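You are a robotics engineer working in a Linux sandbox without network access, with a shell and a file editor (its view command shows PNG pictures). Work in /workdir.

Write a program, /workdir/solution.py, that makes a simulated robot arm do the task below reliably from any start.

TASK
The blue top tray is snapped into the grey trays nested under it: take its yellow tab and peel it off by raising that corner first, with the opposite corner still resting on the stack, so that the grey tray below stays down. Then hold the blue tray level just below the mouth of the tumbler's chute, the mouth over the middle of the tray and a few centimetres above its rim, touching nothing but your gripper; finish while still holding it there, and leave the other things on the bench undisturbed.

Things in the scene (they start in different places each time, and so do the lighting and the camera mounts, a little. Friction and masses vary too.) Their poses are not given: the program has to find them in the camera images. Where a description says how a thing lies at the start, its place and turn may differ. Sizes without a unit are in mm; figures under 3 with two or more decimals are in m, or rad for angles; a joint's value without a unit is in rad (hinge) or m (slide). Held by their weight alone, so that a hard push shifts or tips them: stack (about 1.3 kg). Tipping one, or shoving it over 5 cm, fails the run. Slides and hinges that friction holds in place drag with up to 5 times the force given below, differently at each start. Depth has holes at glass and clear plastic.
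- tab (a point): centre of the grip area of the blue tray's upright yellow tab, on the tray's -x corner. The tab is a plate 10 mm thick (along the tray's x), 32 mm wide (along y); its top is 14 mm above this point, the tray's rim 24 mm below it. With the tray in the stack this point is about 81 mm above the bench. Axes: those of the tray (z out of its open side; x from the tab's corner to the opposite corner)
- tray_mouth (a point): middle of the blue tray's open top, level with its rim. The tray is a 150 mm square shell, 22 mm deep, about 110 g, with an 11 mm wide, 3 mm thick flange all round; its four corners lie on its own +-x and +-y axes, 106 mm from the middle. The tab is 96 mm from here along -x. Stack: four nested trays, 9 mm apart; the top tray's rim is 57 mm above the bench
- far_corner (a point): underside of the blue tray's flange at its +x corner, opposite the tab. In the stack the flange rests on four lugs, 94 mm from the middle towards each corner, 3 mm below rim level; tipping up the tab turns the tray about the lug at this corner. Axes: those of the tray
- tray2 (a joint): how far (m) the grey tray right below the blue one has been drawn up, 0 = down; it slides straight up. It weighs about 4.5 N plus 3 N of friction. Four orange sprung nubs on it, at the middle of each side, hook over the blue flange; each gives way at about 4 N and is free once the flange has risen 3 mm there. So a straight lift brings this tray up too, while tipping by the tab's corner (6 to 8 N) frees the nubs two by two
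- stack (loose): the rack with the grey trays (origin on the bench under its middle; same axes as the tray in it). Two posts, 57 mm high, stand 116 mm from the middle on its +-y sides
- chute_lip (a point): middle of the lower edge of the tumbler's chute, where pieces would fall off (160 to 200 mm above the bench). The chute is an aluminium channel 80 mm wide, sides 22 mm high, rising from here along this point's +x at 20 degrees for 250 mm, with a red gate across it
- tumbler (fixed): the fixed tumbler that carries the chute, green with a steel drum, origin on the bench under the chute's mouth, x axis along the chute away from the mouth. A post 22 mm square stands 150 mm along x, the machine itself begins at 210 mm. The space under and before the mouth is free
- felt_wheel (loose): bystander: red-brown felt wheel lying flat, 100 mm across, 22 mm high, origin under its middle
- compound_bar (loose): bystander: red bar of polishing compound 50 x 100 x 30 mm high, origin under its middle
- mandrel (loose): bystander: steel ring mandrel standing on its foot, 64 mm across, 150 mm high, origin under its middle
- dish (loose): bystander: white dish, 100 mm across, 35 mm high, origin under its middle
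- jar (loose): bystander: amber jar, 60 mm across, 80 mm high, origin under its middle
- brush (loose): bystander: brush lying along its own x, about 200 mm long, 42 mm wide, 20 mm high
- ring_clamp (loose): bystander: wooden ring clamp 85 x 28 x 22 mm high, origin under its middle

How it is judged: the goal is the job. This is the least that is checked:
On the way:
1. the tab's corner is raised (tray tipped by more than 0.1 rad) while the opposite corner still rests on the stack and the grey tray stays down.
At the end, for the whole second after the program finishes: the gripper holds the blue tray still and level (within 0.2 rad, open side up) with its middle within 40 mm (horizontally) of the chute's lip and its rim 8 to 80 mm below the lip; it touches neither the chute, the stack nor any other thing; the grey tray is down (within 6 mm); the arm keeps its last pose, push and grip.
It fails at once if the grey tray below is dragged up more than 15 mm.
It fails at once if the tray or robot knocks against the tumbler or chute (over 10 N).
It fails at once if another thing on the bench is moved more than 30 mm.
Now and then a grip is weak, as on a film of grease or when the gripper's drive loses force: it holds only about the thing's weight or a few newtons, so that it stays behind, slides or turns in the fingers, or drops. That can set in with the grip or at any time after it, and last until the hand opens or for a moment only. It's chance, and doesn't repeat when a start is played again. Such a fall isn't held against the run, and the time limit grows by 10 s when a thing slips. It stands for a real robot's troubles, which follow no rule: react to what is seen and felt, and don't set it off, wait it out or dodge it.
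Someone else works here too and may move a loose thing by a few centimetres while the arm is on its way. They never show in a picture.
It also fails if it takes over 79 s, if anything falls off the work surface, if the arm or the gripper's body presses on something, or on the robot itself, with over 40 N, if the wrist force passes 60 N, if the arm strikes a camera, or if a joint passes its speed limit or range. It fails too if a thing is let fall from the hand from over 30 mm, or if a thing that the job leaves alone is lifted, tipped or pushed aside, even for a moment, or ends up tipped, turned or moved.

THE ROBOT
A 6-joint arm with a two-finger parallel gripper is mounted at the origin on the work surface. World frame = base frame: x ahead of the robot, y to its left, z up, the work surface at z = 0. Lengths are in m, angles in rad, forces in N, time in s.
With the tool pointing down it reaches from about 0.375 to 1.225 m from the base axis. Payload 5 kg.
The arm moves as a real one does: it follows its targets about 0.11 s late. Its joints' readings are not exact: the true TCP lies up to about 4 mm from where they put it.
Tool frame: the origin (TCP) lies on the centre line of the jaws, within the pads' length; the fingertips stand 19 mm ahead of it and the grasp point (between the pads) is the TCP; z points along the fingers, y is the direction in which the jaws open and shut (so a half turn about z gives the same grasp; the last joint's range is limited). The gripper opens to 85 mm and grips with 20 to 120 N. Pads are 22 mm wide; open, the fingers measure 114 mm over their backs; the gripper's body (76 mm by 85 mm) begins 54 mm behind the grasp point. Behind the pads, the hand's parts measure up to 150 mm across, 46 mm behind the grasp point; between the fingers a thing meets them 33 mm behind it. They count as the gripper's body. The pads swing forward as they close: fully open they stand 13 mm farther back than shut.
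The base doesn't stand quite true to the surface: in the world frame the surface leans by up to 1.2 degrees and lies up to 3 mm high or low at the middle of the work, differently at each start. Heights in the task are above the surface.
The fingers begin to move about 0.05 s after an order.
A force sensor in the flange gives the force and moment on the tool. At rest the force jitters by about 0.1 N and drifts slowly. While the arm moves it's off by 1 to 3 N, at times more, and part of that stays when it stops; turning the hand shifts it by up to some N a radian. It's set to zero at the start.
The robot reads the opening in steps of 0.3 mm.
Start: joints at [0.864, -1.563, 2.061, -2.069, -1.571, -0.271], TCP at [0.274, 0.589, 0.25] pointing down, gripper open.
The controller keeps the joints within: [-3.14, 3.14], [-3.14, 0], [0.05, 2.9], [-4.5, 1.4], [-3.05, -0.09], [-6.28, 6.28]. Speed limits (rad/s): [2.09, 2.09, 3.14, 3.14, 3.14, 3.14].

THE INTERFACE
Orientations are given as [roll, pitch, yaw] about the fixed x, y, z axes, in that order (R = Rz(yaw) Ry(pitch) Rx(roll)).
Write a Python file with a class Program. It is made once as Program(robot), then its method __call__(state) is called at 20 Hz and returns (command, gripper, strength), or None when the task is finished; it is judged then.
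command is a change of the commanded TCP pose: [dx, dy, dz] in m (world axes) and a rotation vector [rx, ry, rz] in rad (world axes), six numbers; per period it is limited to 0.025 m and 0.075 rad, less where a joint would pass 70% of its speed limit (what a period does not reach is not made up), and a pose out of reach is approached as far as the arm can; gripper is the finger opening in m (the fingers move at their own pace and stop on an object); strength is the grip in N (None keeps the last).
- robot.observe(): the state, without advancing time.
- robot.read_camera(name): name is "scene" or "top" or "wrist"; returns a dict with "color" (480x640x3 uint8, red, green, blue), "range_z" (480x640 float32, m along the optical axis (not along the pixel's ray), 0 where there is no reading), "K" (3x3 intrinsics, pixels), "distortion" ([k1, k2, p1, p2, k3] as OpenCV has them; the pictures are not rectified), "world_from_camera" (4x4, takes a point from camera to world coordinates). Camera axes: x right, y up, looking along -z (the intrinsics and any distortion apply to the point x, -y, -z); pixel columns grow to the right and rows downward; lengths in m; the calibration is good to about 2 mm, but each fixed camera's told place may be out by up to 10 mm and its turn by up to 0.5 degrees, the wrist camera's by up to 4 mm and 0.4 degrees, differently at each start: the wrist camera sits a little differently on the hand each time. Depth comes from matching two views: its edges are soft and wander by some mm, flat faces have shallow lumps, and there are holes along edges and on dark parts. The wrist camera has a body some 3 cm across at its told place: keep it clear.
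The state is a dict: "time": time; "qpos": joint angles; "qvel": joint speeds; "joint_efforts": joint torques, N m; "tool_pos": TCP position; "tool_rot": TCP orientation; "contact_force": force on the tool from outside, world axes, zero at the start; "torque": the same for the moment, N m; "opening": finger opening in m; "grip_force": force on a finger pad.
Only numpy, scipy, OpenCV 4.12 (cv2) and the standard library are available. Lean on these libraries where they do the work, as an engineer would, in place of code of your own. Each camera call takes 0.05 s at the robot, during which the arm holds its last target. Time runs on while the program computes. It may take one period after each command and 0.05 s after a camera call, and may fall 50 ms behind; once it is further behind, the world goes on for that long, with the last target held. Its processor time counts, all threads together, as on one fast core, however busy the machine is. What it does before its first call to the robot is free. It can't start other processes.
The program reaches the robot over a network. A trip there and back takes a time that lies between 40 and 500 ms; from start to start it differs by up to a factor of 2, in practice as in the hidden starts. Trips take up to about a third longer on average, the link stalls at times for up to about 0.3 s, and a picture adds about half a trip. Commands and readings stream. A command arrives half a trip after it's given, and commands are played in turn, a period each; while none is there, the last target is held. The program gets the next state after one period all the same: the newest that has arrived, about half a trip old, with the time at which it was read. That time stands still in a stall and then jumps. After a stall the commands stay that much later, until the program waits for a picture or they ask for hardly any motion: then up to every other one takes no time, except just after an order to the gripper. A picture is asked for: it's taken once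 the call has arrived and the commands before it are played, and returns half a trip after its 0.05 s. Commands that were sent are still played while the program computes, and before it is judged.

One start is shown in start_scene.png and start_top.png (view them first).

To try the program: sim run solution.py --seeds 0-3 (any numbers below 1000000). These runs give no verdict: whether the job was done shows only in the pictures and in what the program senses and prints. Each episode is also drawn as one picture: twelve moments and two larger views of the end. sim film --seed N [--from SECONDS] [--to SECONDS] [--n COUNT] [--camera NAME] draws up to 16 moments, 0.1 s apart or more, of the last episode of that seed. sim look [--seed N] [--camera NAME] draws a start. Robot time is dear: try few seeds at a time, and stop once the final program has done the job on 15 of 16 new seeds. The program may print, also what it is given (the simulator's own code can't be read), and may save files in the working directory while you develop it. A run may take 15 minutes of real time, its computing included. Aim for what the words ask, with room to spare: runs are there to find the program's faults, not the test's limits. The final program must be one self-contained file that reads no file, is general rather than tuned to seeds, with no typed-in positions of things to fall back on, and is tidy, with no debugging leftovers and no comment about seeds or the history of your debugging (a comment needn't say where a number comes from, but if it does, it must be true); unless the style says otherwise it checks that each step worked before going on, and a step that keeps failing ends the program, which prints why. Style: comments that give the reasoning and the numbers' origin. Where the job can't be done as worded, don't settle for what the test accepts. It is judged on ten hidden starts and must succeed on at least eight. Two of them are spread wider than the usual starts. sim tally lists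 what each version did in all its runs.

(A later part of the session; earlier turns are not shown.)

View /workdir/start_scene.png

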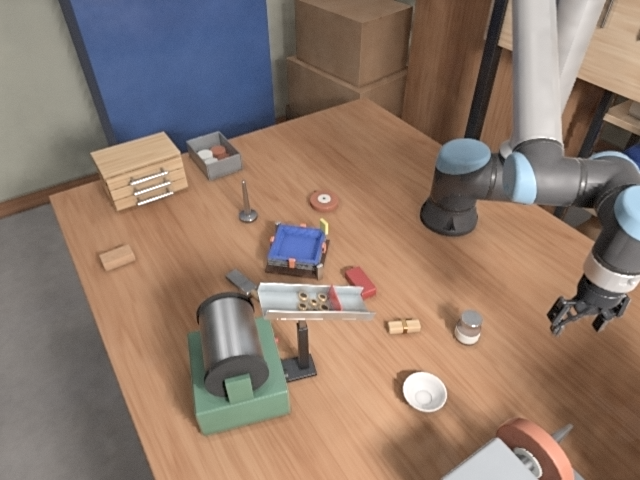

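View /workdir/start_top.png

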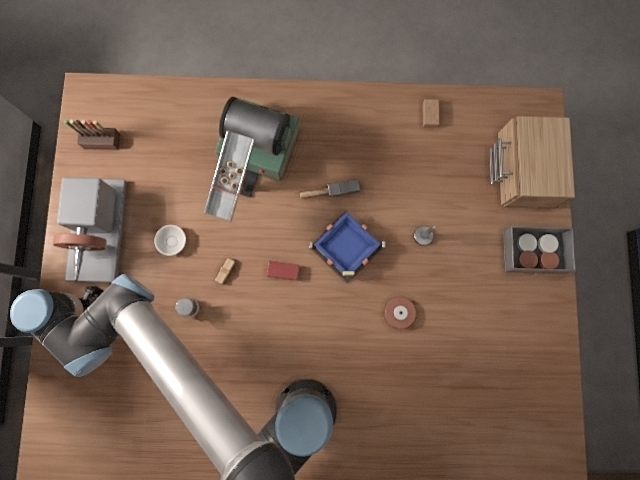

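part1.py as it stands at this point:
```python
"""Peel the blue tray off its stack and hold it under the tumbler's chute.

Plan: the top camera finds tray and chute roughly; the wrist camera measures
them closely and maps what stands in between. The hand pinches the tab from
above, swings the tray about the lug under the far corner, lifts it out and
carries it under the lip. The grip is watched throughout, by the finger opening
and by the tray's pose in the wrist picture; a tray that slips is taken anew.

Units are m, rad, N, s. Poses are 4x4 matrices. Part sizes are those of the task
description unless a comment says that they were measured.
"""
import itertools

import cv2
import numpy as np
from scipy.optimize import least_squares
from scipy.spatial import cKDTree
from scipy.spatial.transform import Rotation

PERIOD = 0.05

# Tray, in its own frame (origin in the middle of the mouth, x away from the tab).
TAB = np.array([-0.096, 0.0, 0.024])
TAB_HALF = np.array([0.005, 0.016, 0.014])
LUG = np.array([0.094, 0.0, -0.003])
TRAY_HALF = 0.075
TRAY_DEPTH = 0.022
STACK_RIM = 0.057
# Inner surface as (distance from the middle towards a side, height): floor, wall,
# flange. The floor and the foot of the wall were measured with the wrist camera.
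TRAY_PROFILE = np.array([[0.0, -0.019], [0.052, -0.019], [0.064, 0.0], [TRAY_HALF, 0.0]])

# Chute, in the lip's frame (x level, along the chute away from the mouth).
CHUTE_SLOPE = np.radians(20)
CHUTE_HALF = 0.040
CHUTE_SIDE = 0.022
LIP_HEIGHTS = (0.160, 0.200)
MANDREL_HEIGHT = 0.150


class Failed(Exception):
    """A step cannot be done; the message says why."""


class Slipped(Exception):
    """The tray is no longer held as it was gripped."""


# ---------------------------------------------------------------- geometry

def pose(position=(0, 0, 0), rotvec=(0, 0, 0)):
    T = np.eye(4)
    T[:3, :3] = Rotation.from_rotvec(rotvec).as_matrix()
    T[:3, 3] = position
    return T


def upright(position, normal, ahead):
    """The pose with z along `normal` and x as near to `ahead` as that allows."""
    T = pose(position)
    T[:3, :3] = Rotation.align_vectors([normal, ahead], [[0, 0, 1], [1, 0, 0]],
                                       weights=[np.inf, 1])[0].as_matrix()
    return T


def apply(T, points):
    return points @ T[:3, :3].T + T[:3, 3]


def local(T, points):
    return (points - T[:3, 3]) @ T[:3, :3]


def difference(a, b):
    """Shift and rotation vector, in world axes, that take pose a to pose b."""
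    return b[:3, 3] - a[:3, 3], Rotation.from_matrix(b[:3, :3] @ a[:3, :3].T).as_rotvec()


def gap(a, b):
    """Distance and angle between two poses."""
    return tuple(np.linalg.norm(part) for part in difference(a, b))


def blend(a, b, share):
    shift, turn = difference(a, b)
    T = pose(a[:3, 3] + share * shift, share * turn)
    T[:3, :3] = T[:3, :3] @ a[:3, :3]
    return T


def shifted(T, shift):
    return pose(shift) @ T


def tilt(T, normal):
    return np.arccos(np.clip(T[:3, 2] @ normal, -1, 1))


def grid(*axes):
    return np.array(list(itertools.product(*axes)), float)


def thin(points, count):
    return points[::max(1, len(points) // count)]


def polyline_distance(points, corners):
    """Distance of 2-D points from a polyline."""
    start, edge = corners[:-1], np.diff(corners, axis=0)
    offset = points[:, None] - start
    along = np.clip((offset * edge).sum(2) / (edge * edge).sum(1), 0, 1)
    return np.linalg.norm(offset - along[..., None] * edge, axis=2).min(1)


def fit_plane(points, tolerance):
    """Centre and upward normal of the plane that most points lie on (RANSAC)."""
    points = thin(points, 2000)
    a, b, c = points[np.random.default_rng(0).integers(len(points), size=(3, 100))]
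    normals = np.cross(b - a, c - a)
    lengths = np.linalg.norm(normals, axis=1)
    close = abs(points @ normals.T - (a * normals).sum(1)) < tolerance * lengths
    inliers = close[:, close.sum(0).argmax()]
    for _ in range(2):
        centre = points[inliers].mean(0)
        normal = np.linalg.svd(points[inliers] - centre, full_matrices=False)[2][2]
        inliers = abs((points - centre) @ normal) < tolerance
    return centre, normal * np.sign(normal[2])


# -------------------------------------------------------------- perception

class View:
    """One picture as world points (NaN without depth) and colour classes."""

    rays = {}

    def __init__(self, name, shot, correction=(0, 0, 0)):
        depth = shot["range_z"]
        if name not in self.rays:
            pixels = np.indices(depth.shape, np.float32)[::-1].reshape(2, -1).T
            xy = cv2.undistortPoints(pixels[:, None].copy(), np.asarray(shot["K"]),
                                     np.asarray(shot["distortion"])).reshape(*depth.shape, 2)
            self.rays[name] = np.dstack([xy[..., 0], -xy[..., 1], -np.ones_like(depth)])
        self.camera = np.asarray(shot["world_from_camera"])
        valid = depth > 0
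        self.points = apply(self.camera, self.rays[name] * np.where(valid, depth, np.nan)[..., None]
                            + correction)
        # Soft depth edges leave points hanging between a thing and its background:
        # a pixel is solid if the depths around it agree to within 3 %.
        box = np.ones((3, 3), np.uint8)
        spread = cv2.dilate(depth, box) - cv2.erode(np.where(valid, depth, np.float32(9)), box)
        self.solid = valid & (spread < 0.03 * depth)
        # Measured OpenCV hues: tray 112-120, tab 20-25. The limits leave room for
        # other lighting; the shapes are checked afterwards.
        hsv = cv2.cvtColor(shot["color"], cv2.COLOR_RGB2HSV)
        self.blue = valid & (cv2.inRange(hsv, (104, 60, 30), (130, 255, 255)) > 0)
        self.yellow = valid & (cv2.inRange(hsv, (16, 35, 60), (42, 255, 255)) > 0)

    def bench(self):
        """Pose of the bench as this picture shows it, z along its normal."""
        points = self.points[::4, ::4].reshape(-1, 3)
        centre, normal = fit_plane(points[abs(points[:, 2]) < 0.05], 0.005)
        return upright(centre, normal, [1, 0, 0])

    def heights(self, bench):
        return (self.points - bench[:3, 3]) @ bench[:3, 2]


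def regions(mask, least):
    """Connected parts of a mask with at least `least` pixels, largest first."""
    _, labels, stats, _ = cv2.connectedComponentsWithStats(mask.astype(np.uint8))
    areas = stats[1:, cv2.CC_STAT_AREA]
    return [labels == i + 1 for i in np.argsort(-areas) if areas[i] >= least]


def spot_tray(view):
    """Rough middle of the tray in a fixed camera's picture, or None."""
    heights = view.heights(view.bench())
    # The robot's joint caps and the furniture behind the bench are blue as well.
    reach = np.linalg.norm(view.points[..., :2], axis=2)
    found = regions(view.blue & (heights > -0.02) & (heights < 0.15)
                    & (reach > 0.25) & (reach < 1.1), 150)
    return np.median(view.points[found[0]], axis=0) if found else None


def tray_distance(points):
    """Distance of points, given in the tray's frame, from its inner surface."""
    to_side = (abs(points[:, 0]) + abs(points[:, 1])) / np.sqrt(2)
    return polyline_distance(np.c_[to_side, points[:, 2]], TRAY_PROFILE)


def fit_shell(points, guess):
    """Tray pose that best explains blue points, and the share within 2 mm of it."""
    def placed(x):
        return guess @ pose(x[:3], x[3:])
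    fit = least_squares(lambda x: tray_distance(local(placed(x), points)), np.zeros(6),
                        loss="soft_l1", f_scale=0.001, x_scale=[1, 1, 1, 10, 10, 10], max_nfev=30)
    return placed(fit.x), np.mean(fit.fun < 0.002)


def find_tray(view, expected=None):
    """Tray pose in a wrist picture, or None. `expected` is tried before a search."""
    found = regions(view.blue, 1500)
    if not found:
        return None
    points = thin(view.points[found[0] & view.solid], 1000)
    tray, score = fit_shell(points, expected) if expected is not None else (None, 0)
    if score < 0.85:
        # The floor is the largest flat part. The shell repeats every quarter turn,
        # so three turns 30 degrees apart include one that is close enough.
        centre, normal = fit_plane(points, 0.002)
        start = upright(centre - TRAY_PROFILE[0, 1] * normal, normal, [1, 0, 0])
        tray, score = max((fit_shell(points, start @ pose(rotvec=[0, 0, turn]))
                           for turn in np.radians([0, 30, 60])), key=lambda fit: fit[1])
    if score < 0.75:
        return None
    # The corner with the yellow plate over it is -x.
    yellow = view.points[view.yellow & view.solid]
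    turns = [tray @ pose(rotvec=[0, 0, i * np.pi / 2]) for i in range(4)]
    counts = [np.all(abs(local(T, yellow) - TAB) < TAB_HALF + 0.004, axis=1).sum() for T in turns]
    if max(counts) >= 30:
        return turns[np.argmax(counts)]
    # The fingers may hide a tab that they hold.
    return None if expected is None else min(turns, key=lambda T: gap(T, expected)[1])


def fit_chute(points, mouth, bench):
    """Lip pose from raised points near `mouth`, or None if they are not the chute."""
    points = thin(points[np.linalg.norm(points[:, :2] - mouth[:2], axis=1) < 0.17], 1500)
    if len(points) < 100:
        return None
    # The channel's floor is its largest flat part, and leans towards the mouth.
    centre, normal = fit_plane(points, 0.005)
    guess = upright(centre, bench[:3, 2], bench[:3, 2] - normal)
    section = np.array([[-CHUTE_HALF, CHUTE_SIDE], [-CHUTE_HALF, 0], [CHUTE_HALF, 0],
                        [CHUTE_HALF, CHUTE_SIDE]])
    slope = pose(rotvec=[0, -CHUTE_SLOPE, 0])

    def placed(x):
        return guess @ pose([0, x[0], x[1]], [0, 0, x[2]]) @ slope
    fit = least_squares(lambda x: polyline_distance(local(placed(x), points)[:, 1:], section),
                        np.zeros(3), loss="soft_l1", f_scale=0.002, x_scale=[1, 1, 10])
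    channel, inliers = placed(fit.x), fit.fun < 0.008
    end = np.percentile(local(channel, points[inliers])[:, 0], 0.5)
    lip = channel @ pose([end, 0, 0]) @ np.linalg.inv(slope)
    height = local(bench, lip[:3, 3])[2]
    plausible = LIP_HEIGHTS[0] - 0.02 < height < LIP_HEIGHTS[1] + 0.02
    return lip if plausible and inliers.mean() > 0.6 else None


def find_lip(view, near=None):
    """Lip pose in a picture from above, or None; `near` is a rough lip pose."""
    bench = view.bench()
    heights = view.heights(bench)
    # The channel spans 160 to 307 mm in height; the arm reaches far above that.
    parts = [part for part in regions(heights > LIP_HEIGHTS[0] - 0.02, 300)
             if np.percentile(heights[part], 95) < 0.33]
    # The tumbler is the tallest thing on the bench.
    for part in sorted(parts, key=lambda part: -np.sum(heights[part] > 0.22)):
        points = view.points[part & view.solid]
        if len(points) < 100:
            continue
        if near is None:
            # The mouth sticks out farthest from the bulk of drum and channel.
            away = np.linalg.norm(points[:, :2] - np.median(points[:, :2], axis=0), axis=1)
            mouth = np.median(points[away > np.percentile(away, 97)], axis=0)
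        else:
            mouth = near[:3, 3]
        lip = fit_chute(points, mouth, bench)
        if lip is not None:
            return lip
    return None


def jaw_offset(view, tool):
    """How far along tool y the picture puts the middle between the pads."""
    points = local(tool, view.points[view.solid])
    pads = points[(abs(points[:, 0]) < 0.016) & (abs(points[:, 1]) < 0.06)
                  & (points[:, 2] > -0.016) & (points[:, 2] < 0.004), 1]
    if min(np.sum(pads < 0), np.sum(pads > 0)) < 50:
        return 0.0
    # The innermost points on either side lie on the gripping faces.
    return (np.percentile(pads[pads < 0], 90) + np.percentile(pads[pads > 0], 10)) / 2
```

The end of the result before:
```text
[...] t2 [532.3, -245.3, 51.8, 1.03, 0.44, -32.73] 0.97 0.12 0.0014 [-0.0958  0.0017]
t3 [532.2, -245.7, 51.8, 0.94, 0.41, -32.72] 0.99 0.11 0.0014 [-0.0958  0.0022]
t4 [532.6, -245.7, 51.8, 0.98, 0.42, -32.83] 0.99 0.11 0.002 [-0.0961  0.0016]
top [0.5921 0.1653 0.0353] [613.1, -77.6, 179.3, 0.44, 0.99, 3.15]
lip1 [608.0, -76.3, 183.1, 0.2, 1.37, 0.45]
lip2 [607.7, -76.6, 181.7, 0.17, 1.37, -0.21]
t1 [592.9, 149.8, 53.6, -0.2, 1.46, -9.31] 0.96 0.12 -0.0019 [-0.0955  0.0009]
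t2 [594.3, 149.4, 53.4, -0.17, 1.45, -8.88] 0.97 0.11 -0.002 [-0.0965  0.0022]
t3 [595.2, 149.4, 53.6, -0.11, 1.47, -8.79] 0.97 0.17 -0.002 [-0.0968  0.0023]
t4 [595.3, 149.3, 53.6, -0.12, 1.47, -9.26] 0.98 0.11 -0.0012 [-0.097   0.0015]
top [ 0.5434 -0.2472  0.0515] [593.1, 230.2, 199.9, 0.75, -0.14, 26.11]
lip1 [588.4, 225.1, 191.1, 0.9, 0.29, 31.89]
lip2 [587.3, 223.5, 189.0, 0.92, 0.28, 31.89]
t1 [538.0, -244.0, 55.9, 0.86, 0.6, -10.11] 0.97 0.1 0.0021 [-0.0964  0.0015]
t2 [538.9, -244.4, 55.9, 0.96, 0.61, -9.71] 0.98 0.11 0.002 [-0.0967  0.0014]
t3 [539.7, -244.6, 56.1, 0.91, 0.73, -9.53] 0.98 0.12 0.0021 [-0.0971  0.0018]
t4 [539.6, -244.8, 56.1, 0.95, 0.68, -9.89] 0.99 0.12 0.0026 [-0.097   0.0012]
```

```bash
cd /workdir; python3 - <<'E'
s=open('part1.py').read()
a=s.index('    # The channel spans 160');b=s.index('    # The tumbler is the tallest')
s=s[:a]+'''    # The channel spans 160 to 307 mm in height. What is higher, or near the base,
    # is the robot.
    robot = grow(heights > 0.33, 4) | (np.linalg.norm(view.points[..., :2], axis=2) < 0.3)
    parts = regions((heights > LIP_HEIGHTS[0] - 0.02) & ~robot, 300)
'''+s[b:]
s=s.replace('''def spot_tray(view):''','''def grow(mask, pixels):
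    return cv2.dilate(mask.astype(np.uint8), np.ones((2 * pixels + 1,) * 2, np.uint8)) > 0


def spot_tray(view):''')
open('part1.py','w').write(s)
E
cat > exp.py <<'E'

import pickle,time
UP=np.array([0,0,1.])
HOLD=np.eye(4);HOLD[:3,:3]=[[0,1,0],[1,0,0],[0,0,-1]];HOLD[:3,3]=TAB+[0,0,.002]
def s_(T): return None if T is None else (T[:3,3]*1000).round(1).tolist()+Rotation.from_matrix(T[:3,:3]).as_euler('xyz',degrees=True).round(2).tolist()
def toolof(st): return pose(st['tool_pos'],Rotation.from_euler('xyz',st['tool_rot']).as_rotvec())
class Program:
    def __init__(s,r): s.r=r;s.g=s.run();s.T=None;s.o=.06;s.log=False;s.corr=np.zeros(3)
    def __call__(s,st):
        s.st=st;s.n=getattr(s,'n',0)+1
        if s.T is None: s.T=toolof(st)
        if s.log and s.n%2==0:
            T=toolof(st)@np.linalg.inv(HOLD);R=s.tray[:3,:3]
            print('%.2f th %.3f'%(st['time'],difference(s.tray,T)[1]@R[:,1]),((st['contact_force']-s.f0)@R).round(1),((st['torque']-s.m0)@R).round(2),'%.1f %.0f'%(st['opening']*1000,st['grip_force']))
        return next(s.g,None)
    def follow(s,fn,dur):
        for w in (.5-.5*np.cos(np.linspace(0,np.pi,int(dur*20)+2)))[1:]:
            T=fn(w);d=np.r_[difference(s.T,T)];s.T=T;yield d,s.o,80
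    def wait(s,t):
        for i in range(int(t*20)): yield np.zeros(6),s.o,80
    def mv(s,T,v=.3):
        a=s.T;d,r=gap(a,T);yield from s.follow(lambda w:blend(a,T,w),max(d/v,r/.9,.25)*1.57)
    def look(s):
        yield from s.wait(.2)
        return View('wrist',s.r.read_camera('wrist'),s.corr)
    def run(s):
        top=View('top',s.r.read_camera('top'));c=spot_tray(top);lip=find_lip(top)
        w=View('wrist',s.r.read_camera('wrist'));mount=np.linalg.inv(s.T)@w.camera
        s.corr=-jaw_offset(w,s.T)*mount[1,:3]
        yield from s.mv(shifted(s.T,[0,0,.1]))
        yield from s.mv(upright([c[0]+.05,c[1],.27],UP,[1,0,0])@HOLD)
        v=yield from s.look();tray=find_tray(v)
        yield from s.mv(shifted(tray@HOLD,[0,0,.05]))
        v=yield from s.look();tray=find_tray(v,tray)
        yield from s.mv(tray@HOLD,.08)
        v=yield from s.look();t2=find_tray(v,tray);print(s_(np.linalg.inv(tray)@t2))
        yield from s.wait(.4)
        s.tray=tray;s.f0=s.st['contact_force'];s.m0=s.st['torque'];s.log=True
        s.o=0
        yield from s.wait(1.4)
        def rep(k):
            v=yield from s.look();T=find_tray(v,s.T@np.linalg.inv(HOLD))
            if T is not None: print(k,'inhand',s_(HOLD@mount@np.linalg.inv(v.camera)@T),'world',s_(np.linalg.inv(tray)@T),'lug',(local(tray,apply(T,LUG))-LUG).round(4))
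        yield from rep('grip')
        f=lambda th:tray@pose(LUG,[0,th,0])@pose(-LUG)@HOLD
        yield from s.follow(lambda w:f(.14*w),3)
        yield from rep('a')
        yield from s.follow(lambda w:f(.14+.08*w),1)
        yield from rep('b')
        yield from s.mv(shifted(s.T,[0,0,.04]),.04)
        yield from rep('c')
        yield from s.mv(shifted(tray@HOLD,[0,0,.1]),.1)
        yield from rep('d')
        yield from s.wait(.5)
E
cat part1.py exp.py > e.py; sim run e.py --seeds 0-2
```

```text
seed 0: ran (23.28 s, 0.17 s of it while the program computed)
  peaks (forces smoothed over 0.04 s; joint_speed as a share of its limit): {'wrist_N': 7.03, 'joint_speed': 0.36}
  printed:
    [0.6, 0.2, 0.2, -0.07, 0.12, 0.59]
    10.47 th -0.000 [-0.  -0.3  0.3] [-0.   -0.01  0.  ] 60.1 0
    10.58 th -0.000 [ 0.  -0.  -0.1] [-0.   -0.   -0.01] 60.1 0
    10.68 th -0.000 [0.1 0.3 0. ] [-0.01 -0.    0.  ] 60.1 0
    10.76 th -0.000 [-0.1 -0.3 -0.2] [-0.01 -0.01  0.  ] 55.2 0
    10.84 th -0.000 [ 0.1  0.1 -0.1] [-0. -0. -0.] 43.0 0
    10.97 th -0.000 [ 0.  -0.4  0.1] [-0.01 -0.01  0.  ] 22.8 0
    11.06 th 0.000 [-2.8 -1.6 -0.3] [-0.22  0.57 -0.01] 10.3 0
    11.18 th -0.000 [-2.4 -0.2  3.4] [ 0.04  0.38 -0.09] 8.7 78
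    11.28 th -0.000 [-2.  -0.1  3.5] [ 0.03  0.37 -0.09] 8.7 78
    11.35 th -0.000 [-2.2  0.1  3.5] [ 0.04  0.37 -0.09] 8.7 78
    11.49 th -0.000 [-2.3  0.1  3.9] [ 0.04  0.37 -0.1 ] 8.7 78
    11.57 th -0.000 [-2.1  0.2  3.8] [ 0.04  0.36 -0.09] 8.7 78
    11.68 th -0.000 [-2.1  0.4  3.9] [ 0.04  0.36 -0.1 ] 8.7 78
    11.78 th -0.000 [-1.7  0.2  3.6] [ 0.04  0.37 -0.09] 8.7 78
    11.87 th -0.000 [-2.4 -0.2  3.9] [ 0.04  0.37 -0.09] 8.7 78
    11.97 th -0.000 [-2.  -0.3  3.5] [ 0.04  0.36 -0.09] 8.7 78
    grip inhand [0.9, -0.0, -0.0, 0.02, 0.09, 0.33] world [1.0, -0.1, 0.1, 0.0, 0.07, 0.33] lug [0.001  0.0004 0.    ]
    12.56 th -0.000 [-2.3  0.   3.6] [ 0.04  0.37 -0.09] 8.7 78
    12.64 th -0.000 [-2.1  0.1  3.9] [ 0.04  0.37 -0.09] 8.7 78
    12.77 th -0.000 [-2.  -0.1  3.7] [ 0.03  0.36 -0.09] 8.7 78
    12.87 th -0.000 [-2.  -0.6  2.6] [-0.11  0.26 -0.11] 8.7 78
    12.97 th 0.001 [-1.  -1.1  0.8] [-0.23 -0.01 -0.11] 8.7 78
    13.07 th 0.002 [-0.9 -0.5 -0.1] [-0.19  0.03 -0.1 ] 8.7 78
    13.18 th 0.004 [-1.1 -0.4 -0.1] [-0.19 -0.03 -0.11] 8.7 78
    13.26 th 0.006 [-0.8 -0.5 -0.8] [-0.21 -0.08 -0.11] 8.7 78
    13.38 th 0.010 [ 0.6 -0.5 -3.9] [-0.28 -0.51 -0.13] 8.7 78
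    13.43 th 0.012 [ 0.6 -0.4 -4.9] [-0.29 -0.76 -0.13] 8.7 78
    13.57 th 0.018 [-0.4 -0.1 -3.8] [-0.2  -0.5  -0.12] 8.7 78
    13.67 th 0.023 [-0.  -0.3 -3.1] [-0.2  -0.37 -0.11] 8.7 78
    13.75 th 0.027 [-1.2 -0.2 -2. ] [-0.18 -0.2  -0.11] 8.7 78
    13.87 th 0.034 [-2.  -0.3 -1.2] [-0.17 -0.06 -0.11] 8.7 78
    13.96 th 0.040 [-3.5 -0.4  0.1] [-0.17  0.1  -0.1 ] 8.7 79
    14.07 th 0.047 [-2.5  0.6  0.8] [-0.11  0.16 -0.07] 8.7 79
    14.16 th 0.054 [-3.7  0.2  0.9] [-0.16  0.47 -0.08] 8.7 79
    14.25 th 0.060 [-4.  -0.2  1. ] [-0.15  0.48 -0.09] 8.7 79
    14.36 th 0.068 [-4.6 -0.4  0.9] [-0.15  0.58 -0.08] 8.7 79
    14.46 th 0.075 [-4.7 -0.5  1.4] [-0.15  0.67 -0.08] 8.7 79
    14.57 th 0.083 [-4.3 -0.4  2. ] [-0.11  0.53 -0.07] 8.7 79
    14.66 th 0.089 [-4.9 -0.2  1.4] [-0.11  0.5  -0.06] 8.7 79
    14.77 th 0.097 [-4.2  0.4  2.1] [-0.08  0.5  -0.06] 8.7 79
    14.86 th 0.102 [-4.8 -0.4  1.7] [-0.09  0.49 -0.05] 8.7 79
    14.94 th 0.107 [-4.7 -0.5  2. ] [-0.09  0.48 -0.06] 8.7 79
    15.04 th 0.113 [-5.1 -0.1  2. ] [-0.08  0.48 -0.04] 8.7 79
    15.17 th 0.120 [-5.3  0.2  2.5] [-0.08  0.48 -0.04] 8.7 79
    15.25 th 0.124 [-4.6  0.3  2.7] [-0.08  0.47 -0.04] 8.7 79
    15.35 th 0.128 [-4.5 -0.4  2.5] [-0.07  0.46 -0.03] 8.7 79
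    15.47 th 0.133 [-4.7 -0.1  2.3] [-0.08  0.47 -0.04] 8.7 79
    15.56 th 0.135 [-4.8 -0.7  2.8] [-0.07  0.46 -0.03] 8.7 79
    15.67 th 0.138 [-4.3  0.1  2.4] [-0.06  0.44 -0.04] 8.7 79
    a inhand [1.0, -0.1, 0.4, -0.11, -0.19, 0.05] world [2.3, -0.1, 13.4, -0.11, 7.84, 0.05] lug [ 0.001  -0.0001  0.0006]
    16.24 th 0.140 [-4.5  0.1  2.8] [-0.08  0.35 -0.05] 8.7 79
    16.32 th 0.140 [-4.6  0.3  2.5] [-0.08  0.35 -0.04] 8.7 79
    16.40 th 0.140 [-4.5  0.1  2.5] [-0.08  0.36 -0.04] 8.7 79
    16.52 th 0.140 [-4.4  0.5  2.9] [-0.08  0.33 -0.04] 8.7 79
    16.63 th 0.141 [-4.7  0.2  2.8] [-0.01  0.45 -0.01] 8.7 79
    16.72 th 0.143 [-4.9  0.9  2.9] [-0.06  0.37 -0.04] 8.7 79
    16.82 th 0.148 [-4.5  0.5  3. ] [-0.06  0.43 -0.03] 8.7 79
    16.92 th 0.156 [-5.2  0.   3.4] [-0.07  0.56 -0.03] 8.7 79
    17.04 th 0.169 [-5.3 -0.3  4.9] [-0.02  0.47 -0.01] 8.7 79
    17.13 th 0.180 [-5.3  0.5  5.4] [-0.02  0.5  -0.01] 8.7 79
    17.23 th 0.191 [-4.8 -0.3  5.2] [0.   0.41 0.01] 8.7 79
    17.31 th 0.199 [-4.8  0.3  5.4] [0.1  0.18 0.01] 8.7 79
    17.41 th 0.207 [-0.2  0.6  4.1] [ 0.13 -0.89  0.06] 8.7 79
    b inhand [1.0, 0.2, 0.5, -0.06, -0.26, 0.26] world [4.4, -0.0, 21.1, -0.03, 12.28, 0.26] lug [0.0016 0.0004 0.0011]
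    17.97 th 0.219 [-1.  -0.   3.2] [ 0.04 -0.81  0.01] 8.7 79
    18.06 th 0.219 [-0.7  0.2  2.9] [ 0.04 -0.81  0.01] 8.7 79
    18.17 th 0.219 [-0.9  0.7  3.4] [ 0.04 -0.82  0.02] 8.7 79
    18.27 th 0.219 [-1.   0.5  2.5] [ 0.06 -0.76  0.03] 8.7 79
    18.38 th 0.220 [-0.5  0.4  1.2] [ 0.01 -0.73  0.02] 8.7 79
    18.48 th 0.220 [-0.   0.1 -1.3] [-0.01 -0.49  0.01] 8.7 79
    18.57 th 0.220 [-0.6  0.4 -0.9] [ 0.01 -0.45 -0.  ] 8.7 79
    18.68 th 0.220 [-0.1  0.6 -1.5] [ 0.01 -0.44 -0.  ] 8.7 79
    18.76 th 0.220 [-0.5  0.4 -1.1] [ 0.01 -0.44  0.  ] 8.7 79
    18.84 th 0.220 [-0.9  0.8 -2. ] [-0.01 -0.45 -0.  ] 8.7 79
    18.98 th 0.220 [ 0.   0.  -1.8] [-0.   -0.45  0.  ] 8.7 79
    19.06 th 0.220 [-0.4 -0.1 -1.1] [-0.   -0.46 -0.  ] 8.7 79
    19.18 th 0.220 [-0.8  0.8 -1.1] [ 0.02 -0.44 -0.  ] 8.7 79
    19.27 th 0.220 [-1.   0.3 -1.7] [ 0.01 -0.44  0.  ] 8.7 79
    19.35 th 0.220 [-0.4 -0.1 -2.2] [ 0.   -0.44  0.01] 8.7 79
    19.45 th 0.220 [-0.8  0.6 -1.1] [ 0.01 -0.45  0.  ] 8.7 79
    19.57 th 0.220 [ 0.3  0.6 -1.2] [ 0.01 -0.45 -0.01] 8.7 79
    19.68 th 0.220 [-0.3  0.5 -1.5] [ 0.02 -0.44 -0.  ] 8.7 79
    c inhand [0.8, 0.1, -0.4, -0.04, 0.28, 0.08] world [3.1, 0.8, 59.8, -0.02, 12.9, 0.09] lug [0.0001 0.001  0.0389]
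    20.26 th 0.220 [-0.1  0.8 -1.1] [ 0.01 -0.44  0.01] 8.7 79
    20.36 th 0.220 [-0.4  0.9 -1.2] [ 0.01 -0.45 -0.01] 8.7 79
    20.43 th 0.220 [ 0.1  0.3 -1.2] [ 0.01 -0.44  0.  ] 8.7 79
    20.52 th 0.216 [ 0.8 -0.1 -1.8] [ 0.   -0.57  0.01] 8.7 79
    20.66 th 0.160 [ 1.3 -0.1 -2.9] [ 0.   -0.43  0.  ] 8.7 79
    20.74 th 0.098 [-1.4 -0.3 -3. ] [ 0.   -0.16  0.  ] 8.7 79
    d inhand [0.5, 0.1, -0.4, -0.01, 0.29, -0.01] world [-0.6, 1.8, 99.2, -0.01, 0.4, -0.02] lug [-0.0007  0.0018  0.0986]
    21.28 th 0.000 [-0.1  0.7 -1.8] [0.01 0.07 0.  ] 8.7 79
    21.39 th 0.000 [ 0.   0.3 -1.6] [0.02 0.07 0.  ] 8.7 79
    21.52 th 0.000 [ 0.1  0.3 -1.4] [ 0.01  0.07 -0.  ] 8.7 79
    21.60 th 0.000 [ 0.4  0.2 -1.6] [ 0.01  0.07 -0.01] 8.7 79
    21.72 th 0.000 [ 0.5  0.6 -1.8] [ 0.02  0.07 -0.  ] 8.7 79
seed 1: ran (20.09 s, 0.32 s of it while the program computed)
  peaks (forces smoothed over 0.04 s; joint_speed as a share of its limit): {'wrist_N': 7.96, 'joint_speed': 0.26}
  printed:
    [1.3, 0.5, 0.2, 0.05, 0.0, 1.21]
    8.02 th 0.000 [ 0.1 -0.   0.4] [-0.01 -0.    0.01] 60.1 0
    8.12 th -0.000 [-0.1 -0.1  0.4] [-0.01  0.    0.01] 60.1 0
    8.20 th -0.000 [ 0.3  0.3 -0.2] [ 0.   -0.01  0.  ] 54.1 0
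    8.32 th 0.000 [0.2 0.2 0.1] [ 0. -0.  0.] 35.6 0
    8.42 th 0.000 [ 0.2 -0.   0.2] [0.   0.01 0.  ] 21.8 0
    8.51 th 0.000 [-8.  -1.8 15.3] [-0.44  1.84 -0.15] 9.0 80
    8.62 th -0.000 [-2.7 -0.6  4.7] [-0.17  0.57 -0.12] 8.7 78
    8.71 th -0.000 [-2.5 -0.7  4.6] [-0.16  0.56 -0.12] 8.7 78
    8.82 th -0.000 [-2.7 -0.9  4.9] [-0.16  0.55 -0.11] 8.7 78
    8.92 th -0.000 [-2.8 -0.4  4.5] [-0.16  0.56 -0.12] 8.7 78
    9.03 th -0.000 [-2.4 -0.5  4.6] [-0.17  0.55 -0.13] 8.7 78
    9.12 th -0.000 [-3.  -0.3  4.5] [-0.17  0.55 -0.12] 8.7 78
    9.19 th -0.000 [-2.6 -0.5  4.7] [-0.17  0.56 -0.12] 8.7 78
    9.32 th -0.000 [-2.8 -0.4  4.5] [-0.18  0.56 -0.12] 8.7 78
    9.43 th -0.000 [-2.8 -0.4  4.6] [-0.18  0.56 -0.13] 8.7 78
    9.52 th -0.000 [-2.6 -0.5  4.8] [-0.18  0.55 -0.12] 8.7 78
    grip inhand [0.9, -0.1, -0.1, 0.09, -0.09, 0.02] world [1.0, -0.1, 0.1, 0.09, -0.1, 0.02] lug [ 0.001  -0.0001  0.0002]
    9.94 th -0.000 [-2.7 -0.4  4.7] [-0.19  0.55 -0.12] 8.7 78
    10.03 th -0.000 [-2.5 -0.5  4.7] [-0.19  0.56 -0.12] 8.7 78
    10.14 th -0.000 [-1.8 -0.6  3.5] [-0.13  0.35 -0.11] 8.7 78
    10.24 th 0.001 [-0.4 -0.3  0.8] [-0.12 -0.08 -0.1 ] 8.7 78
    10.33 th 0.002 [-0.5 -0.5  0.1] [-0.18 -0.06 -0.1 ] 8.7 78
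    10.44 th 0.004 [-0.2 -0.4  0.6] [-0.17 -0.1  -0.1 ] 8.7 78
    10.53 th 0.006 [ 0.2 -0.4 -1. ] [-0.17 -0.18 -0.09] 8.7 78
    10.63 th 0.009 [ 1.5 -0.1 -3.9] [-0.14 -0.59 -0.09] 8.7 78
    10.73 th 0.013 [ 2.3 -0.3 -5.4] [-0.13 -0.88 -0.1 ] 8.7 78
    10.82 th 0.018 [ 1.   0.1 -4.2] [-0.17 -0.66 -0.1 ] 8.7 78
    10.93 th 0.023 [ 1.  -0.3 -3.3] [-0.17 -0.48 -0.11] 8.7 78
    11.04 th 0.029 [-0.4 -0.7 -2.2] [-0.19 -0.25 -0.1 ] 8.7 78
    11.12 th 0.033 [-0.4 -0.3 -1.9] [-0.18 -0.17 -0.09] 8.7 78
    11.23 th 0.041 [-1.5 -0.6 -0.9] [-0.21  0.   -0.1 ] 8.7 79
    11.33 th 0.048 [-2.2  0.1  0.4] [-0.19  0.21 -0.1 ] 8.7 79
    11.43 th 0.054 [-3.4 -0.8  0.3] [-0.23  0.45 -0.1 ] 8.7 79
    11.53 th 0.062 [-2.8 -1.   0.7] [-0.2   0.46 -0.1 ] 8.7 79
    11.62 th 0.068 [-4.2 -0.5  0.5] [-0.21  0.55 -0.1 ] 8.7 79
    11.74 th 0.077 [-3.6 -0.7  1.4] [-0.22  0.66 -0.1 ] 8.7 79
    11.83 th 0.083 [-4.7 -0.6  1.9] [-0.21  0.76 -0.1 ] 8.7 79
    11.94 th 0.090 [-4.6 -0.8  2. ] [-0.22  0.81 -0.11] 8.7 79
    12.03 th 0.096 [-3.4 -0.6  1.8] [-0.17  0.66 -0.07] 8.7 79
    12.12 th 0.102 [-3.5 -0.4  1.5] [-0.18  0.64 -0.08] 8.7 79
    12.24 th 0.109 [-4.4 -0.3  2.5] [-0.2   0.63 -0.1 ] 8.7 79
    12.32 th 0.114 [-4.2 -0.5  2. ] [-0.19  0.64 -0.08] 8.7 79
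    12.43 th 0.120 [-4.3 -0.9  2.4] [-0.19  0.63 -0.09] 8.7 79
    12.53 th 0.125 [-4.5 -0.4  2.4] [-0.19  0.62 -0.09] 8.7 79
    12.62 th 0.129 [-4.3 -0.1  2.5] [-0.19  0.62 -0.08] 8.7 79
    12.74 th 0.133 [-4.7 -0.7  2.9] [-0.18  0.62 -0.08] 8.7 79
    12.84 th 0.136 [-4.2  0.1  2.3] [-0.19  0.62 -0.08] 8.7 79
    12.93 th 0.137 [-4.1 -0.4  2.7] [-0.2   0.62 -0.08] 8.7 79
    13.03 th 0.139 [-4.3 -0.2  2.7] [-0.19  0.61 -0.08] 8.7 79
    a inhand [1.2, 0.2, 0.5, 0.02, -0.35, 0.45] world [2.5, 0.3, 13.4, 0.08, 7.68, 0.45] lug [0.0012 0.001  0.0009]
    13.47 th 0.140 [-4.2 -0.4  2.5] [-0.19  0.5  -0.08] 8.7 79
    13.57 th 0.140 [-3.9 -0.3  2.5] [-0.18  0.51 -0.07] 8.7 79
    13.68 th 0.140 [-4.  -0.5  2.5] [-0.18  0.46 -0.08] 8.7 79
    13.78 th 0.142 [-3.9 -0.1  2.1] [-0.2   0.52 -0.08] 8.7 79
    13.86 th 0.145 [-4.   0.2  1.7] [-0.19  0.54 -0.08] 8.7 79
    13.96 th 0.152 [-5.1  0.1  2.8] [-0.2   0.66 -0.08] 8.7 79
    14.07 th 0.162 [-5.1 -0.7  3.7] [-0.19  0.74 -0.08] 8.7 79
    14.16 th 0.172 [-4.5  0.3  4.3] [-0.16  0.67 -0.06] 8.7 79
    14.27 th 0.184 [-4.3 -0.5  3.9] [-0.15  0.58 -0.05] 8.7 79
    14.37 th 0.196 [-3.9 -0.2  3.9] [-0.11  0.38 -0.04] 8.7 79
    14.47 th 0.205 [-0.5  0.5  4.1] [-0.14 -0.69 -0.  ] 8.7 79
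    14.57 th 0.212 [0.5 0.1 2.8] [-0.04 -0.91 -0.03] 8.7 79
    14.66 th 0.216 [1.4 0.3 2.4] [-0.02 -0.93 -0.02] 8.7 79
    b inhand [1.3, 0.1, 0.7, 0.1, -0.54, 0.08] world [4.9, 0.2, 21.4, 0.12, 11.98, 0.09] lug [0.0023 0.0003 0.0019]
    15.14 th 0.219 [1.9 0.3 2.3] [-0.   -1.09 -0.03] 8.7 79
    15.25 th 0.219 [1.8 0.5 2.1] [ 0.   -1.09 -0.03] 8.7 79
    15.35 th 0.219 [1.8 0.4 2.2] [ 0.   -1.02 -0.03] 8.7 79
    15.45 th 0.219 [ 1.5 -0.2  0.7] [-0.02 -0.82 -0.03] 8.7 79
    15.53 th 0.220 [ 1.4  0.3 -2. ] [-0.06 -0.65 -0.03] 8.7 79
    15.64 th 0.220 [ 0.9 -0.1 -3.9] [-0.04 -0.43 -0.01] 8.7 79
    15.75 th 0.220 [ 0.9  0.8 -4.3] [-0.03 -0.43 -0.02] 8.7 79
    15.85 th 0.220 [ 1.2  0.3 -3.1] [-0.04 -0.43 -0.  ] 8.7 79
    15.95 th 0.220 [ 1.5 -0.2 -3.3] [-0.05 -0.44 -0.01] 8.7 79
    16.05 th 0.220 [ 1.1 -0.  -3.7] [-0.04 -0.43 -0.01] 8.7 79
    16.14 th 0.220 [ 1.  -0.1 -3.8] [-0.04 -0.43 -0.02] 8.7 79
    16.26 th 0.220 [ 1.4  0.5 -3.2] [-0.03 -0.43 -0.01] 8.7 79
    16.35 th 0.220 [ 1.1 -0.2 -3.4] [-0.04 -0.43 -0.02] 8.7 79
    16.45 th 0.220 [ 1.6  0.4 -3.4] [-0.04 -0.44 -0.02] 8.7 79
    16.54 th 0.220 [ 0.9 -0.  -3.2] [-0.04 -0.43 -0.01] 8.7 79
    16.63 th 0.220 [ 1.5  0.4 -3.5] [-0.04 -0.43 -0.01] 8.7 79
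    16.75 th 0.220 [ 0.8  0.3 -2.7] [-0.04 -0.43 -0.01] 8.7 79
    16.86 th 0.220 [ 1.4  0.3 -3.5] [-0.04 -0.43 -0.01] 8.7 79
    c inhand [1.0, 0.3, -0.4, 0.08, 0.08, 0.23] world [2.6, 0.2, 59.8, 0.13, 12.7, 0.23] lug [-0.0004  0.0005  0.0392]
    17.29 th 0.220 [ 1.4  0.  -3.6] [-0.04 -0.43 -0.02] 8.7 79
    17.39 th 0.220 [ 1.7  0.  -3.6] [-0.02 -0.46 -0.01] 8.7 79
    17.50 th 0.210 [ 2.7  0.4 -4.4] [-0.04 -0.55 -0.01] 8.7 79
    17.60 th 0.165 [ 2.   0.2 -3. ] [-0.03 -0.45 -0.01] 8.7 79
    17.70 th 0.092 [ 1.4  1.9 -2.9] [-0.03 -0.12 -0.01] 8.7 79
    17.80 th 0.030 [-0.7  0.2 -1.4] [-0.01  0.17 -0.01] 8.7 79
    d inhand [1.1, 0.3, -0.4, 0.12, 0.02, 0.4] world [-1.9, -0.1, 99.2, 0.12, 0.13, 0.41] lug [-0.0019  0.0006  0.099 ]
    18.20 th 0.000 [ 0.5  0.2 -1.7] [-0.02  0.09  0.  ] 8.7 79
    18.30 th 0.000 [ 0.5  0.2 -1.9] [-0.02  0.09  0.  ] 8.7 79
    18.40 th 0.000 [ 0.9  0.2 -2.1] [-0.02  0.08 -0.  ] 8.7 79
    18.50 th 0.000 [ 0.4  0.  -1.7] [-0.02  0.08  0.  ] 8.7 79
    18.59 th 0.000 [ 0.4  0.2 -1.8] [-0.02  0.09  0.  ] 8.7 79
seed 2: ran (22.95 s, 0.19 s of it while the program computed)
  peaks (forces smoothed over 0.04 s; joint_speed as a share of its limit): {'wrist_N': 6.69, 'joint_speed': 0.35}
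  printed:
    [0.4, -0.1, 0.1, 0.04, 0.05, 0.64]
    10.35 th 0.000 [-0.4 -0.1 -0. ] [-0.  0.  0.] 60.1 0
    10.47 th 0.000 [-0.1 -0.1  0.1] [-0.  0.  0.] 60.1 0
    10.55 th 0.000 [-0.3  0.3 -0.1] [-0.  0.  0.] 60.1 0
    10.67 th -0.000 [-0.   0.2 -0.3] [-0.   -0.01 -0.  ] 53.0 0
    10.76 th -0.000 [-0.4  0.3 -0.2] [-0. -0.  0.] 39.4 0
    10.87 th 0.000 [-0.2  0.  -0.3] [-0.01  0.    0.  ] 22.8 0
    10.97 th 0.000 [-6.8  0.4 13.4] [ 0.02  1.86 -0.06] 9.0 80
    11.07 th -0.000 [-2.5 -0.1  5.1] [ 0.03  0.87 -0.05] 9.0 78
    11.15 th -0.000 [-2.1  0.1  4.4] [ 0.03  0.86 -0.05] 9.0 78
    11.26 th -0.000 [-2.2  0.2  5.1] [ 0.04  0.85 -0.05] 9.0 78
    11.37 th -0.000 [-1.9  0.3  5.1] [ 0.05  0.85 -0.05] 9.0 78
    11.47 th -0.000 [-2.2  0.2  4.7] [ 0.06  0.84 -0.04] 9.0 78
    11.57 th -0.000 [-2.3 -0.   4.7] [ 0.07  0.84 -0.05] 9.0 78
    11.66 th -0.000 [-2.4  0.2  5.4] [ 0.07  0.85 -0.05] 9.0 78
    11.73 th -0.000 [-2.   0.   4.9] [ 0.08  0.85 -0.05] 9.0 78
    11.83 th -0.000 [-2.   0.2  5.1] [ 0.08  0.84 -0.05] 9.0 78
    grip inhand [0.5, -0.5, -0.1, 0.0, 0.05, 0.06] world [0.6, -0.5, -0.0, -0.0, 0.04, 0.06] lug [ 0.0006 -0.0004 -0.0001]
    12.38 th -0.000 [-2.1  0.1  4.9] [ 0.08  0.84 -0.05] 9.0 78
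    12.47 th -0.000 [-2.4  0.2  4.9] [ 0.07  0.85 -0.05] 9.0 78
    12.55 th -0.000 [-2.1 -0.   4.8] [ 0.08  0.85 -0.05] 9.0 78
    12.67 th -0.000 [-2.1 -0.1  4.2] [ 0.07  0.76 -0.05] 9.0 78
    12.78 th 0.001 [ 0.1 -0.1  0.2] [-0.05  0.17 -0.03] 9.0 78
    12.87 th 0.002 [-0.6  0.1 -0.9] [-0.07  0.14 -0.03] 9.0 78
    12.97 th 0.004 [-0.5 -0.4 -1.5] [-0.08  0.14 -0.02] 9.0 78
    13.07 th 0.006 [ 0.4 -0.1 -3.1] [-0.08  0.03 -0.02] 9.0 78
    13.19 th 0.010 [ 2.6 -0.6 -7.1] [-0.1  -0.62 -0.02] 9.0 78
    13.28 th 0.013 [ 1.6  0.4 -6.4] [-0.09 -0.55 -0.03] 9.0 78
    13.38 th 0.018 [ 1.4 -0.  -6.4] [-0.11 -0.34 -0.02] 9.0 78
    13.47 th 0.023 [ 0.8 -0.1 -5.6] [-0.07 -0.19 -0.03] 9.0 78
    13.58 th 0.028 [-0.4 -0.8 -4.6] [-0.06  0.   -0.03] 9.0 78
    13.68 th 0.034 [-0.8  0.  -4. ] [-0.07  0.15 -0.02] 9.0 78
    13.77 th 0.039 [-1.1  0.2 -4.3] [-0.05  0.18 -0.02] 9.0 78
    13.88 th 0.046 [-1.9 -0.2 -2.5] [-0.06  0.37 -0.03] 9.0 79
    13.99 th 0.054 [-2.8  0.1 -1.2] [-0.03  0.62 -0.01] 9.0 79
    14.07 th 0.060 [-3.   0.  -1.4] [-0.06  0.72 -0.02] 9.0 79
    14.16 th 0.066 [-3.1  0.3 -0.5] [-0.07  0.76 -0.02] 9.0 79
    14.27 th 0.074 [-4.7  0.2 -0.9] [-0.06  0.86 -0.02] 9.0 79
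    14.39 th 0.083 [-4.3 -0.4 -0.5] [-0.07  0.94 -0.02] 9.0 79
    14.47 th 0.089 [-4.  -0.2 -0.6] [-0.04  0.8  -0.02] 9.0 79
    14.59 th 0.097 [-4.7  0.4  0. ] [-0.05  0.79 -0.02] 9.0 79
    14.67 th 0.102 [-4.2  1.   0.4] [-0.05  0.79 -0.  ] 9.0 79
    14.79 th 0.109 [-4.5 -0.6 -0.1] [-0.04  0.76 -0.02] 9.0 79
    14.87 th 0.114 [-4.1 -0.1 -0.2] [-0.05  0.77 -0.01] 9.0 79
    14.98 th 0.120 [-4.7 -0.4  0.2] [-0.04  0.74 -0.01] 9.0 79
    15.06 th 0.124 [-4.7 -0.2  0.3] [-0.05  0.74 -0.01] 9.0 79
    15.18 th 0.129 [-4.9  0.2  0.1] [-0.04  0.72 -0.01] 9.0 79
    15.29 th 0.133 [-4.6 -0.4  0.6] [-0.04  0.72 -0.01] 9.0 79
    15.38 th 0.136 [-4.8  0.3  0.3] [-0.05  0.72 -0.  ] 9.0 79
    15.47 th 0.138 [-4.7 -0.3  1. ] [-0.04  0.71 -0.01] 9.0 79
    15.57 th 0.139 [-4.9  0.2  0.7] [-0.04  0.71 -0.01] 9.0 79
    a inhand [0.5, -0.3, 0.5, -0.0, -0.34, -0.06] world [1.6, -0.3, 13.3, -0.01, 7.71, -0.06] lug [ 0.0004 -0.0004  0.0007]
    16.10 th 0.141 [-4.3  0.1  0.5] [-0.04  0.61 -0.01] 9.0 79
    16.20 th 0.141 [-4.6  0.2  0.7] [-0.05  0.6  -0.01] 9.0 79
    16.31 th 0.141 [-4.3  0.1  0.8] [-0.06  0.58 -0.01] 9.0 79
    16.41 th 0.142 [-4.2  0.1  0.5] [-0.04  0.62 -0.01] 9.0 79
    16.51 th 0.146 [-4.3 -0.   1. ] [-0.04  0.72 -0.01] 9.0 79
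    16.60 th 0.151 [-4.7 -0.3  1. ] [-0.04  0.68 -0.01] 9.0 79
    16.68 th 0.157 [-5.4 -0.5  1. ] [-0.04  0.8  -0.01] 9.0 79
    16.79 th 0.170 [-5.2 -0.6  1.4] [-0.03  0.87 -0.01] 9.0 79
    16.79 th 0.170 [-5.2 -0.6  1.4] [-0.03  0.87 -0.01] 9.0 79
    16.97 th 0.190 [-3.9  0.   2. ] [0.   0.64 0.  ] 9.0 79
    17.08 th 0.198 [-1.4  0.5  2.8] [-0.11 -0.53  0.01] 9.0 79
    17.18 th 0.203 [-0.8 -0.8  1.6] [-0.06 -0.75  0.  ] 9.0 79
    b inhand [0.8, -0.2, 0.7, 0.05, -0.45, 0.37] world [4.2, -0.2, 21.2, 0.13, 12.09, 0.38] lug [0.0015 0.0004 0.0015]
    17.72 th 0.219 [0.1 0.1 0.5] [-0.02 -0.68  0.  ] 9.0 79
    17.82 th 0.219 [0.6 0.1 0.2] [-0.03 -0.68  0.01] 9.0 79
    17.91 th 0.219 [-0.2  0.1  0.8] [-0.03 -0.68  0.01] 9.0 79
    18.02 th 0.219 [ 0.1 -0.3  0.2] [-0.03 -0.66  0.01] 9.0 79
    18.12 th 0.220 [-0.1  0.3 -1.5] [ 0.01 -0.51  0.02] 9.0 79
    18.19 th 0.220 [ 0.7  0.3 -2.4] [ 0.   -0.39  0.01] 9.0 79
    18.32 th 0.220 [ 0.7  0.7 -2.8] [-0.01 -0.41  0.  ] 9.0 79
    18.41 th 0.220 [ 0.1  0.6 -2.6] [-0.01 -0.41  0.01] 9.0 79
    18.50 th 0.220 [-0.4  1.  -3.2] [-0.01 -0.4   0.01] 9.0 79
    18.61 th 0.220 [-0.1 -0.3 -3.1] [-0.01 -0.4   0.01] 9.0 79
    18.71 th 0.220 [ 0.1  0.4 -2.5] [-0.01 -0.4   0.01] 9.0 79
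    18.82 th 0.220 [ 0.3  0.8 -2.6] [-0.01 -0.4   0.01] 9.0 79
    18.92 th 0.220 [-0.1  0.2 -2.8] [-0.01 -0.4   0.01] 9.0 79
    18.97 th 0.220 [-0.2  0.8 -3.1] [-0.01 -0.4   0.01] 9.0 79
    18.97 th 0.220 [-0.2  0.8 -3.1] [-0.01 -0.4   0.01] 9.0 79
    19.22 th 0.220 [ 0.2 -0.  -2.6] [-0.01 -0.4   0.01] 9.0 79
    19.29 th 0.220 [ 0.3  0.  -2.8] [-0.01 -0.42  0.01] 9.0 79
    19.42 th 0.220 [ 0.2  0.  -3.4] [-0.  -0.4  0. ] 9.0 79
    c inhand [0.4, -0.5, 0.1, -0.05, -0.13, -0.0] world [3.1, 0.2, 60.3, -0.05, 12.48, -0.0] lug [0.0002 0.0002 0.04  ]
    19.95 th 0.220 [ 0.4  0.  -2.8] [-0.01 -0.41  0.  ] 9.0 79
    20.06 th 0.220 [ 0.1  0.1 -2.7] [-0.01 -0.41  0.  ] 9.0 79
    20.13 th 0.220 [-0.1  0.2 -2.9] [-0.   -0.39  0.01] 9.0 79
    20.23 th 0.216 [ 0.7  1.  -3.6] [ 0.02 -0.46  0.  ] 9.0 79
    20.35 th 0.175 [ 2.2 -0.6 -3.4] [-0.01 -0.45  0.  ] 9.0 79
    20.44 th 0.111 [ 0.2  0.6 -1.3] [-0.01 -0.15  0.01] 9.0 79
    d inhand [0.6, -0.5, 0.1, -0.02, -0.11, 0.08] world [-0.2, 1.3, 99.7, -0.02, -0.01, 0.08] lug [-0.0002  0.0014  0.0997]
    20.97 th 0.000 [ 0.5 -0.3 -1.9] [-0.01  0.11  0.01] 9.0 79
    21.07 th 0.000 [ 0.4  0.2 -2.1] [0.   0.12 0.  ] 9.0 79
    21.17 th 0.000 [ 0.3 -0.2 -1.8] [-0.    0.11  0.  ] 9.0 79
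    21.27 th 0.000 [ 0.3 -0.3 -2.1] [-0.01  0.12  0.  ] 9.0 79
    21.37 th 0.000 [-0.  -0.2 -2.4] [-0.01  0.12 -0.01] 9.0 79
seed 0 drawn, picture: /workdir/pics/film_15_0.png
seed 1 drawn, picture: /workdir/pics/film_15_1.png
seed 2 drawn, picture: /workdir/pics/film_15_2.png
3 run
```

View /workdir/pics/film_15_0.png

```bash
cd /workdir; sim film --seed 0 --from 12.5 --to 19 --n 12 --camera wrist; sim film --seed 0 --from 15 --to 19 --n 4
```

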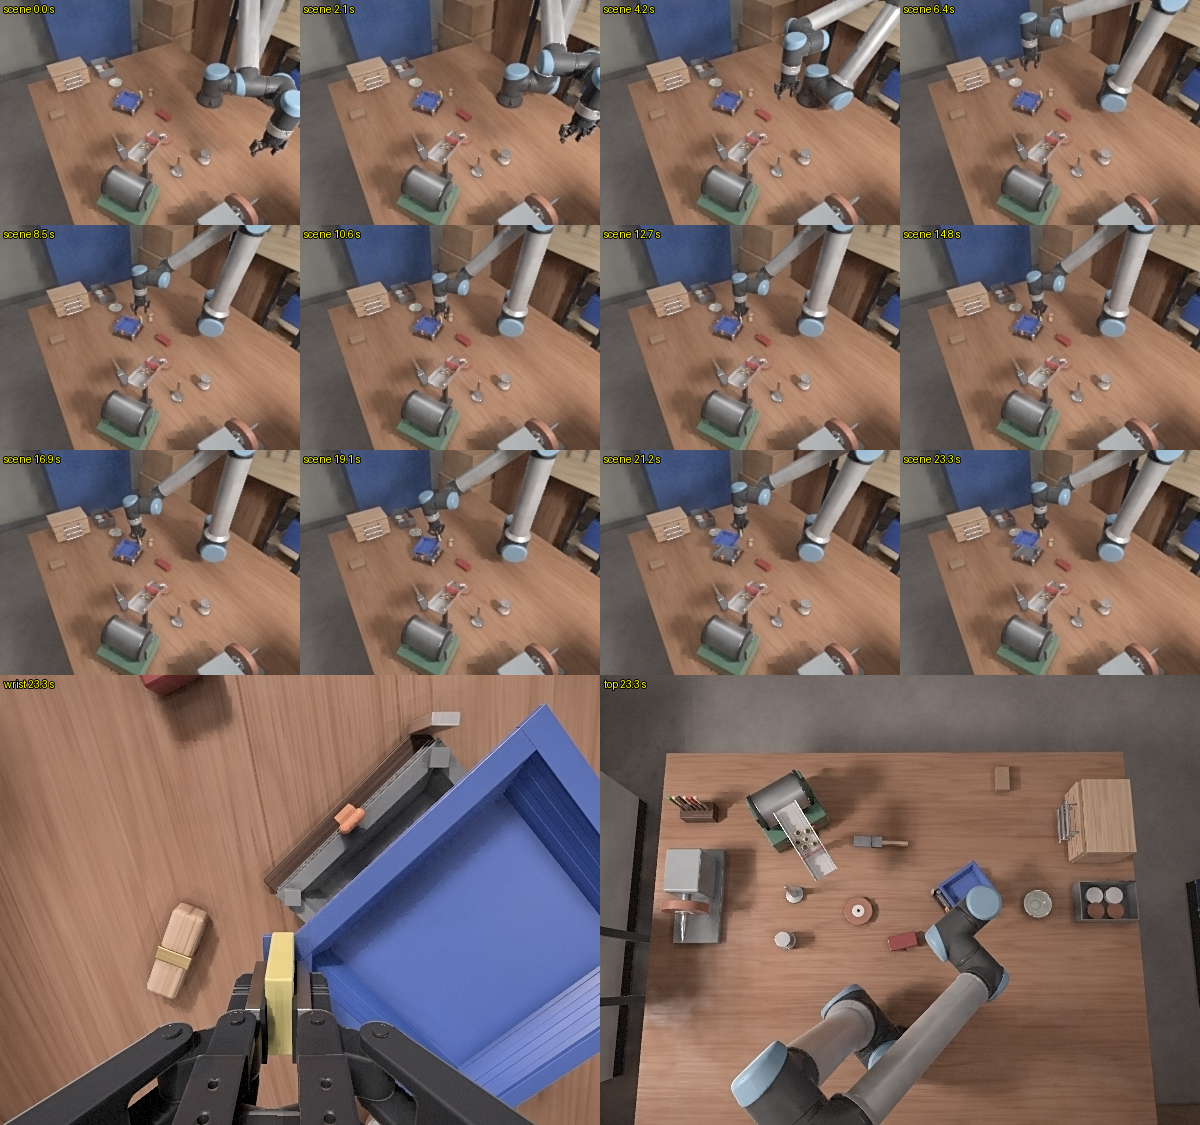

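```text
picture: /workdir/pics/part_0_0.png
picture: /workdir/pics/part_1_0.png
```

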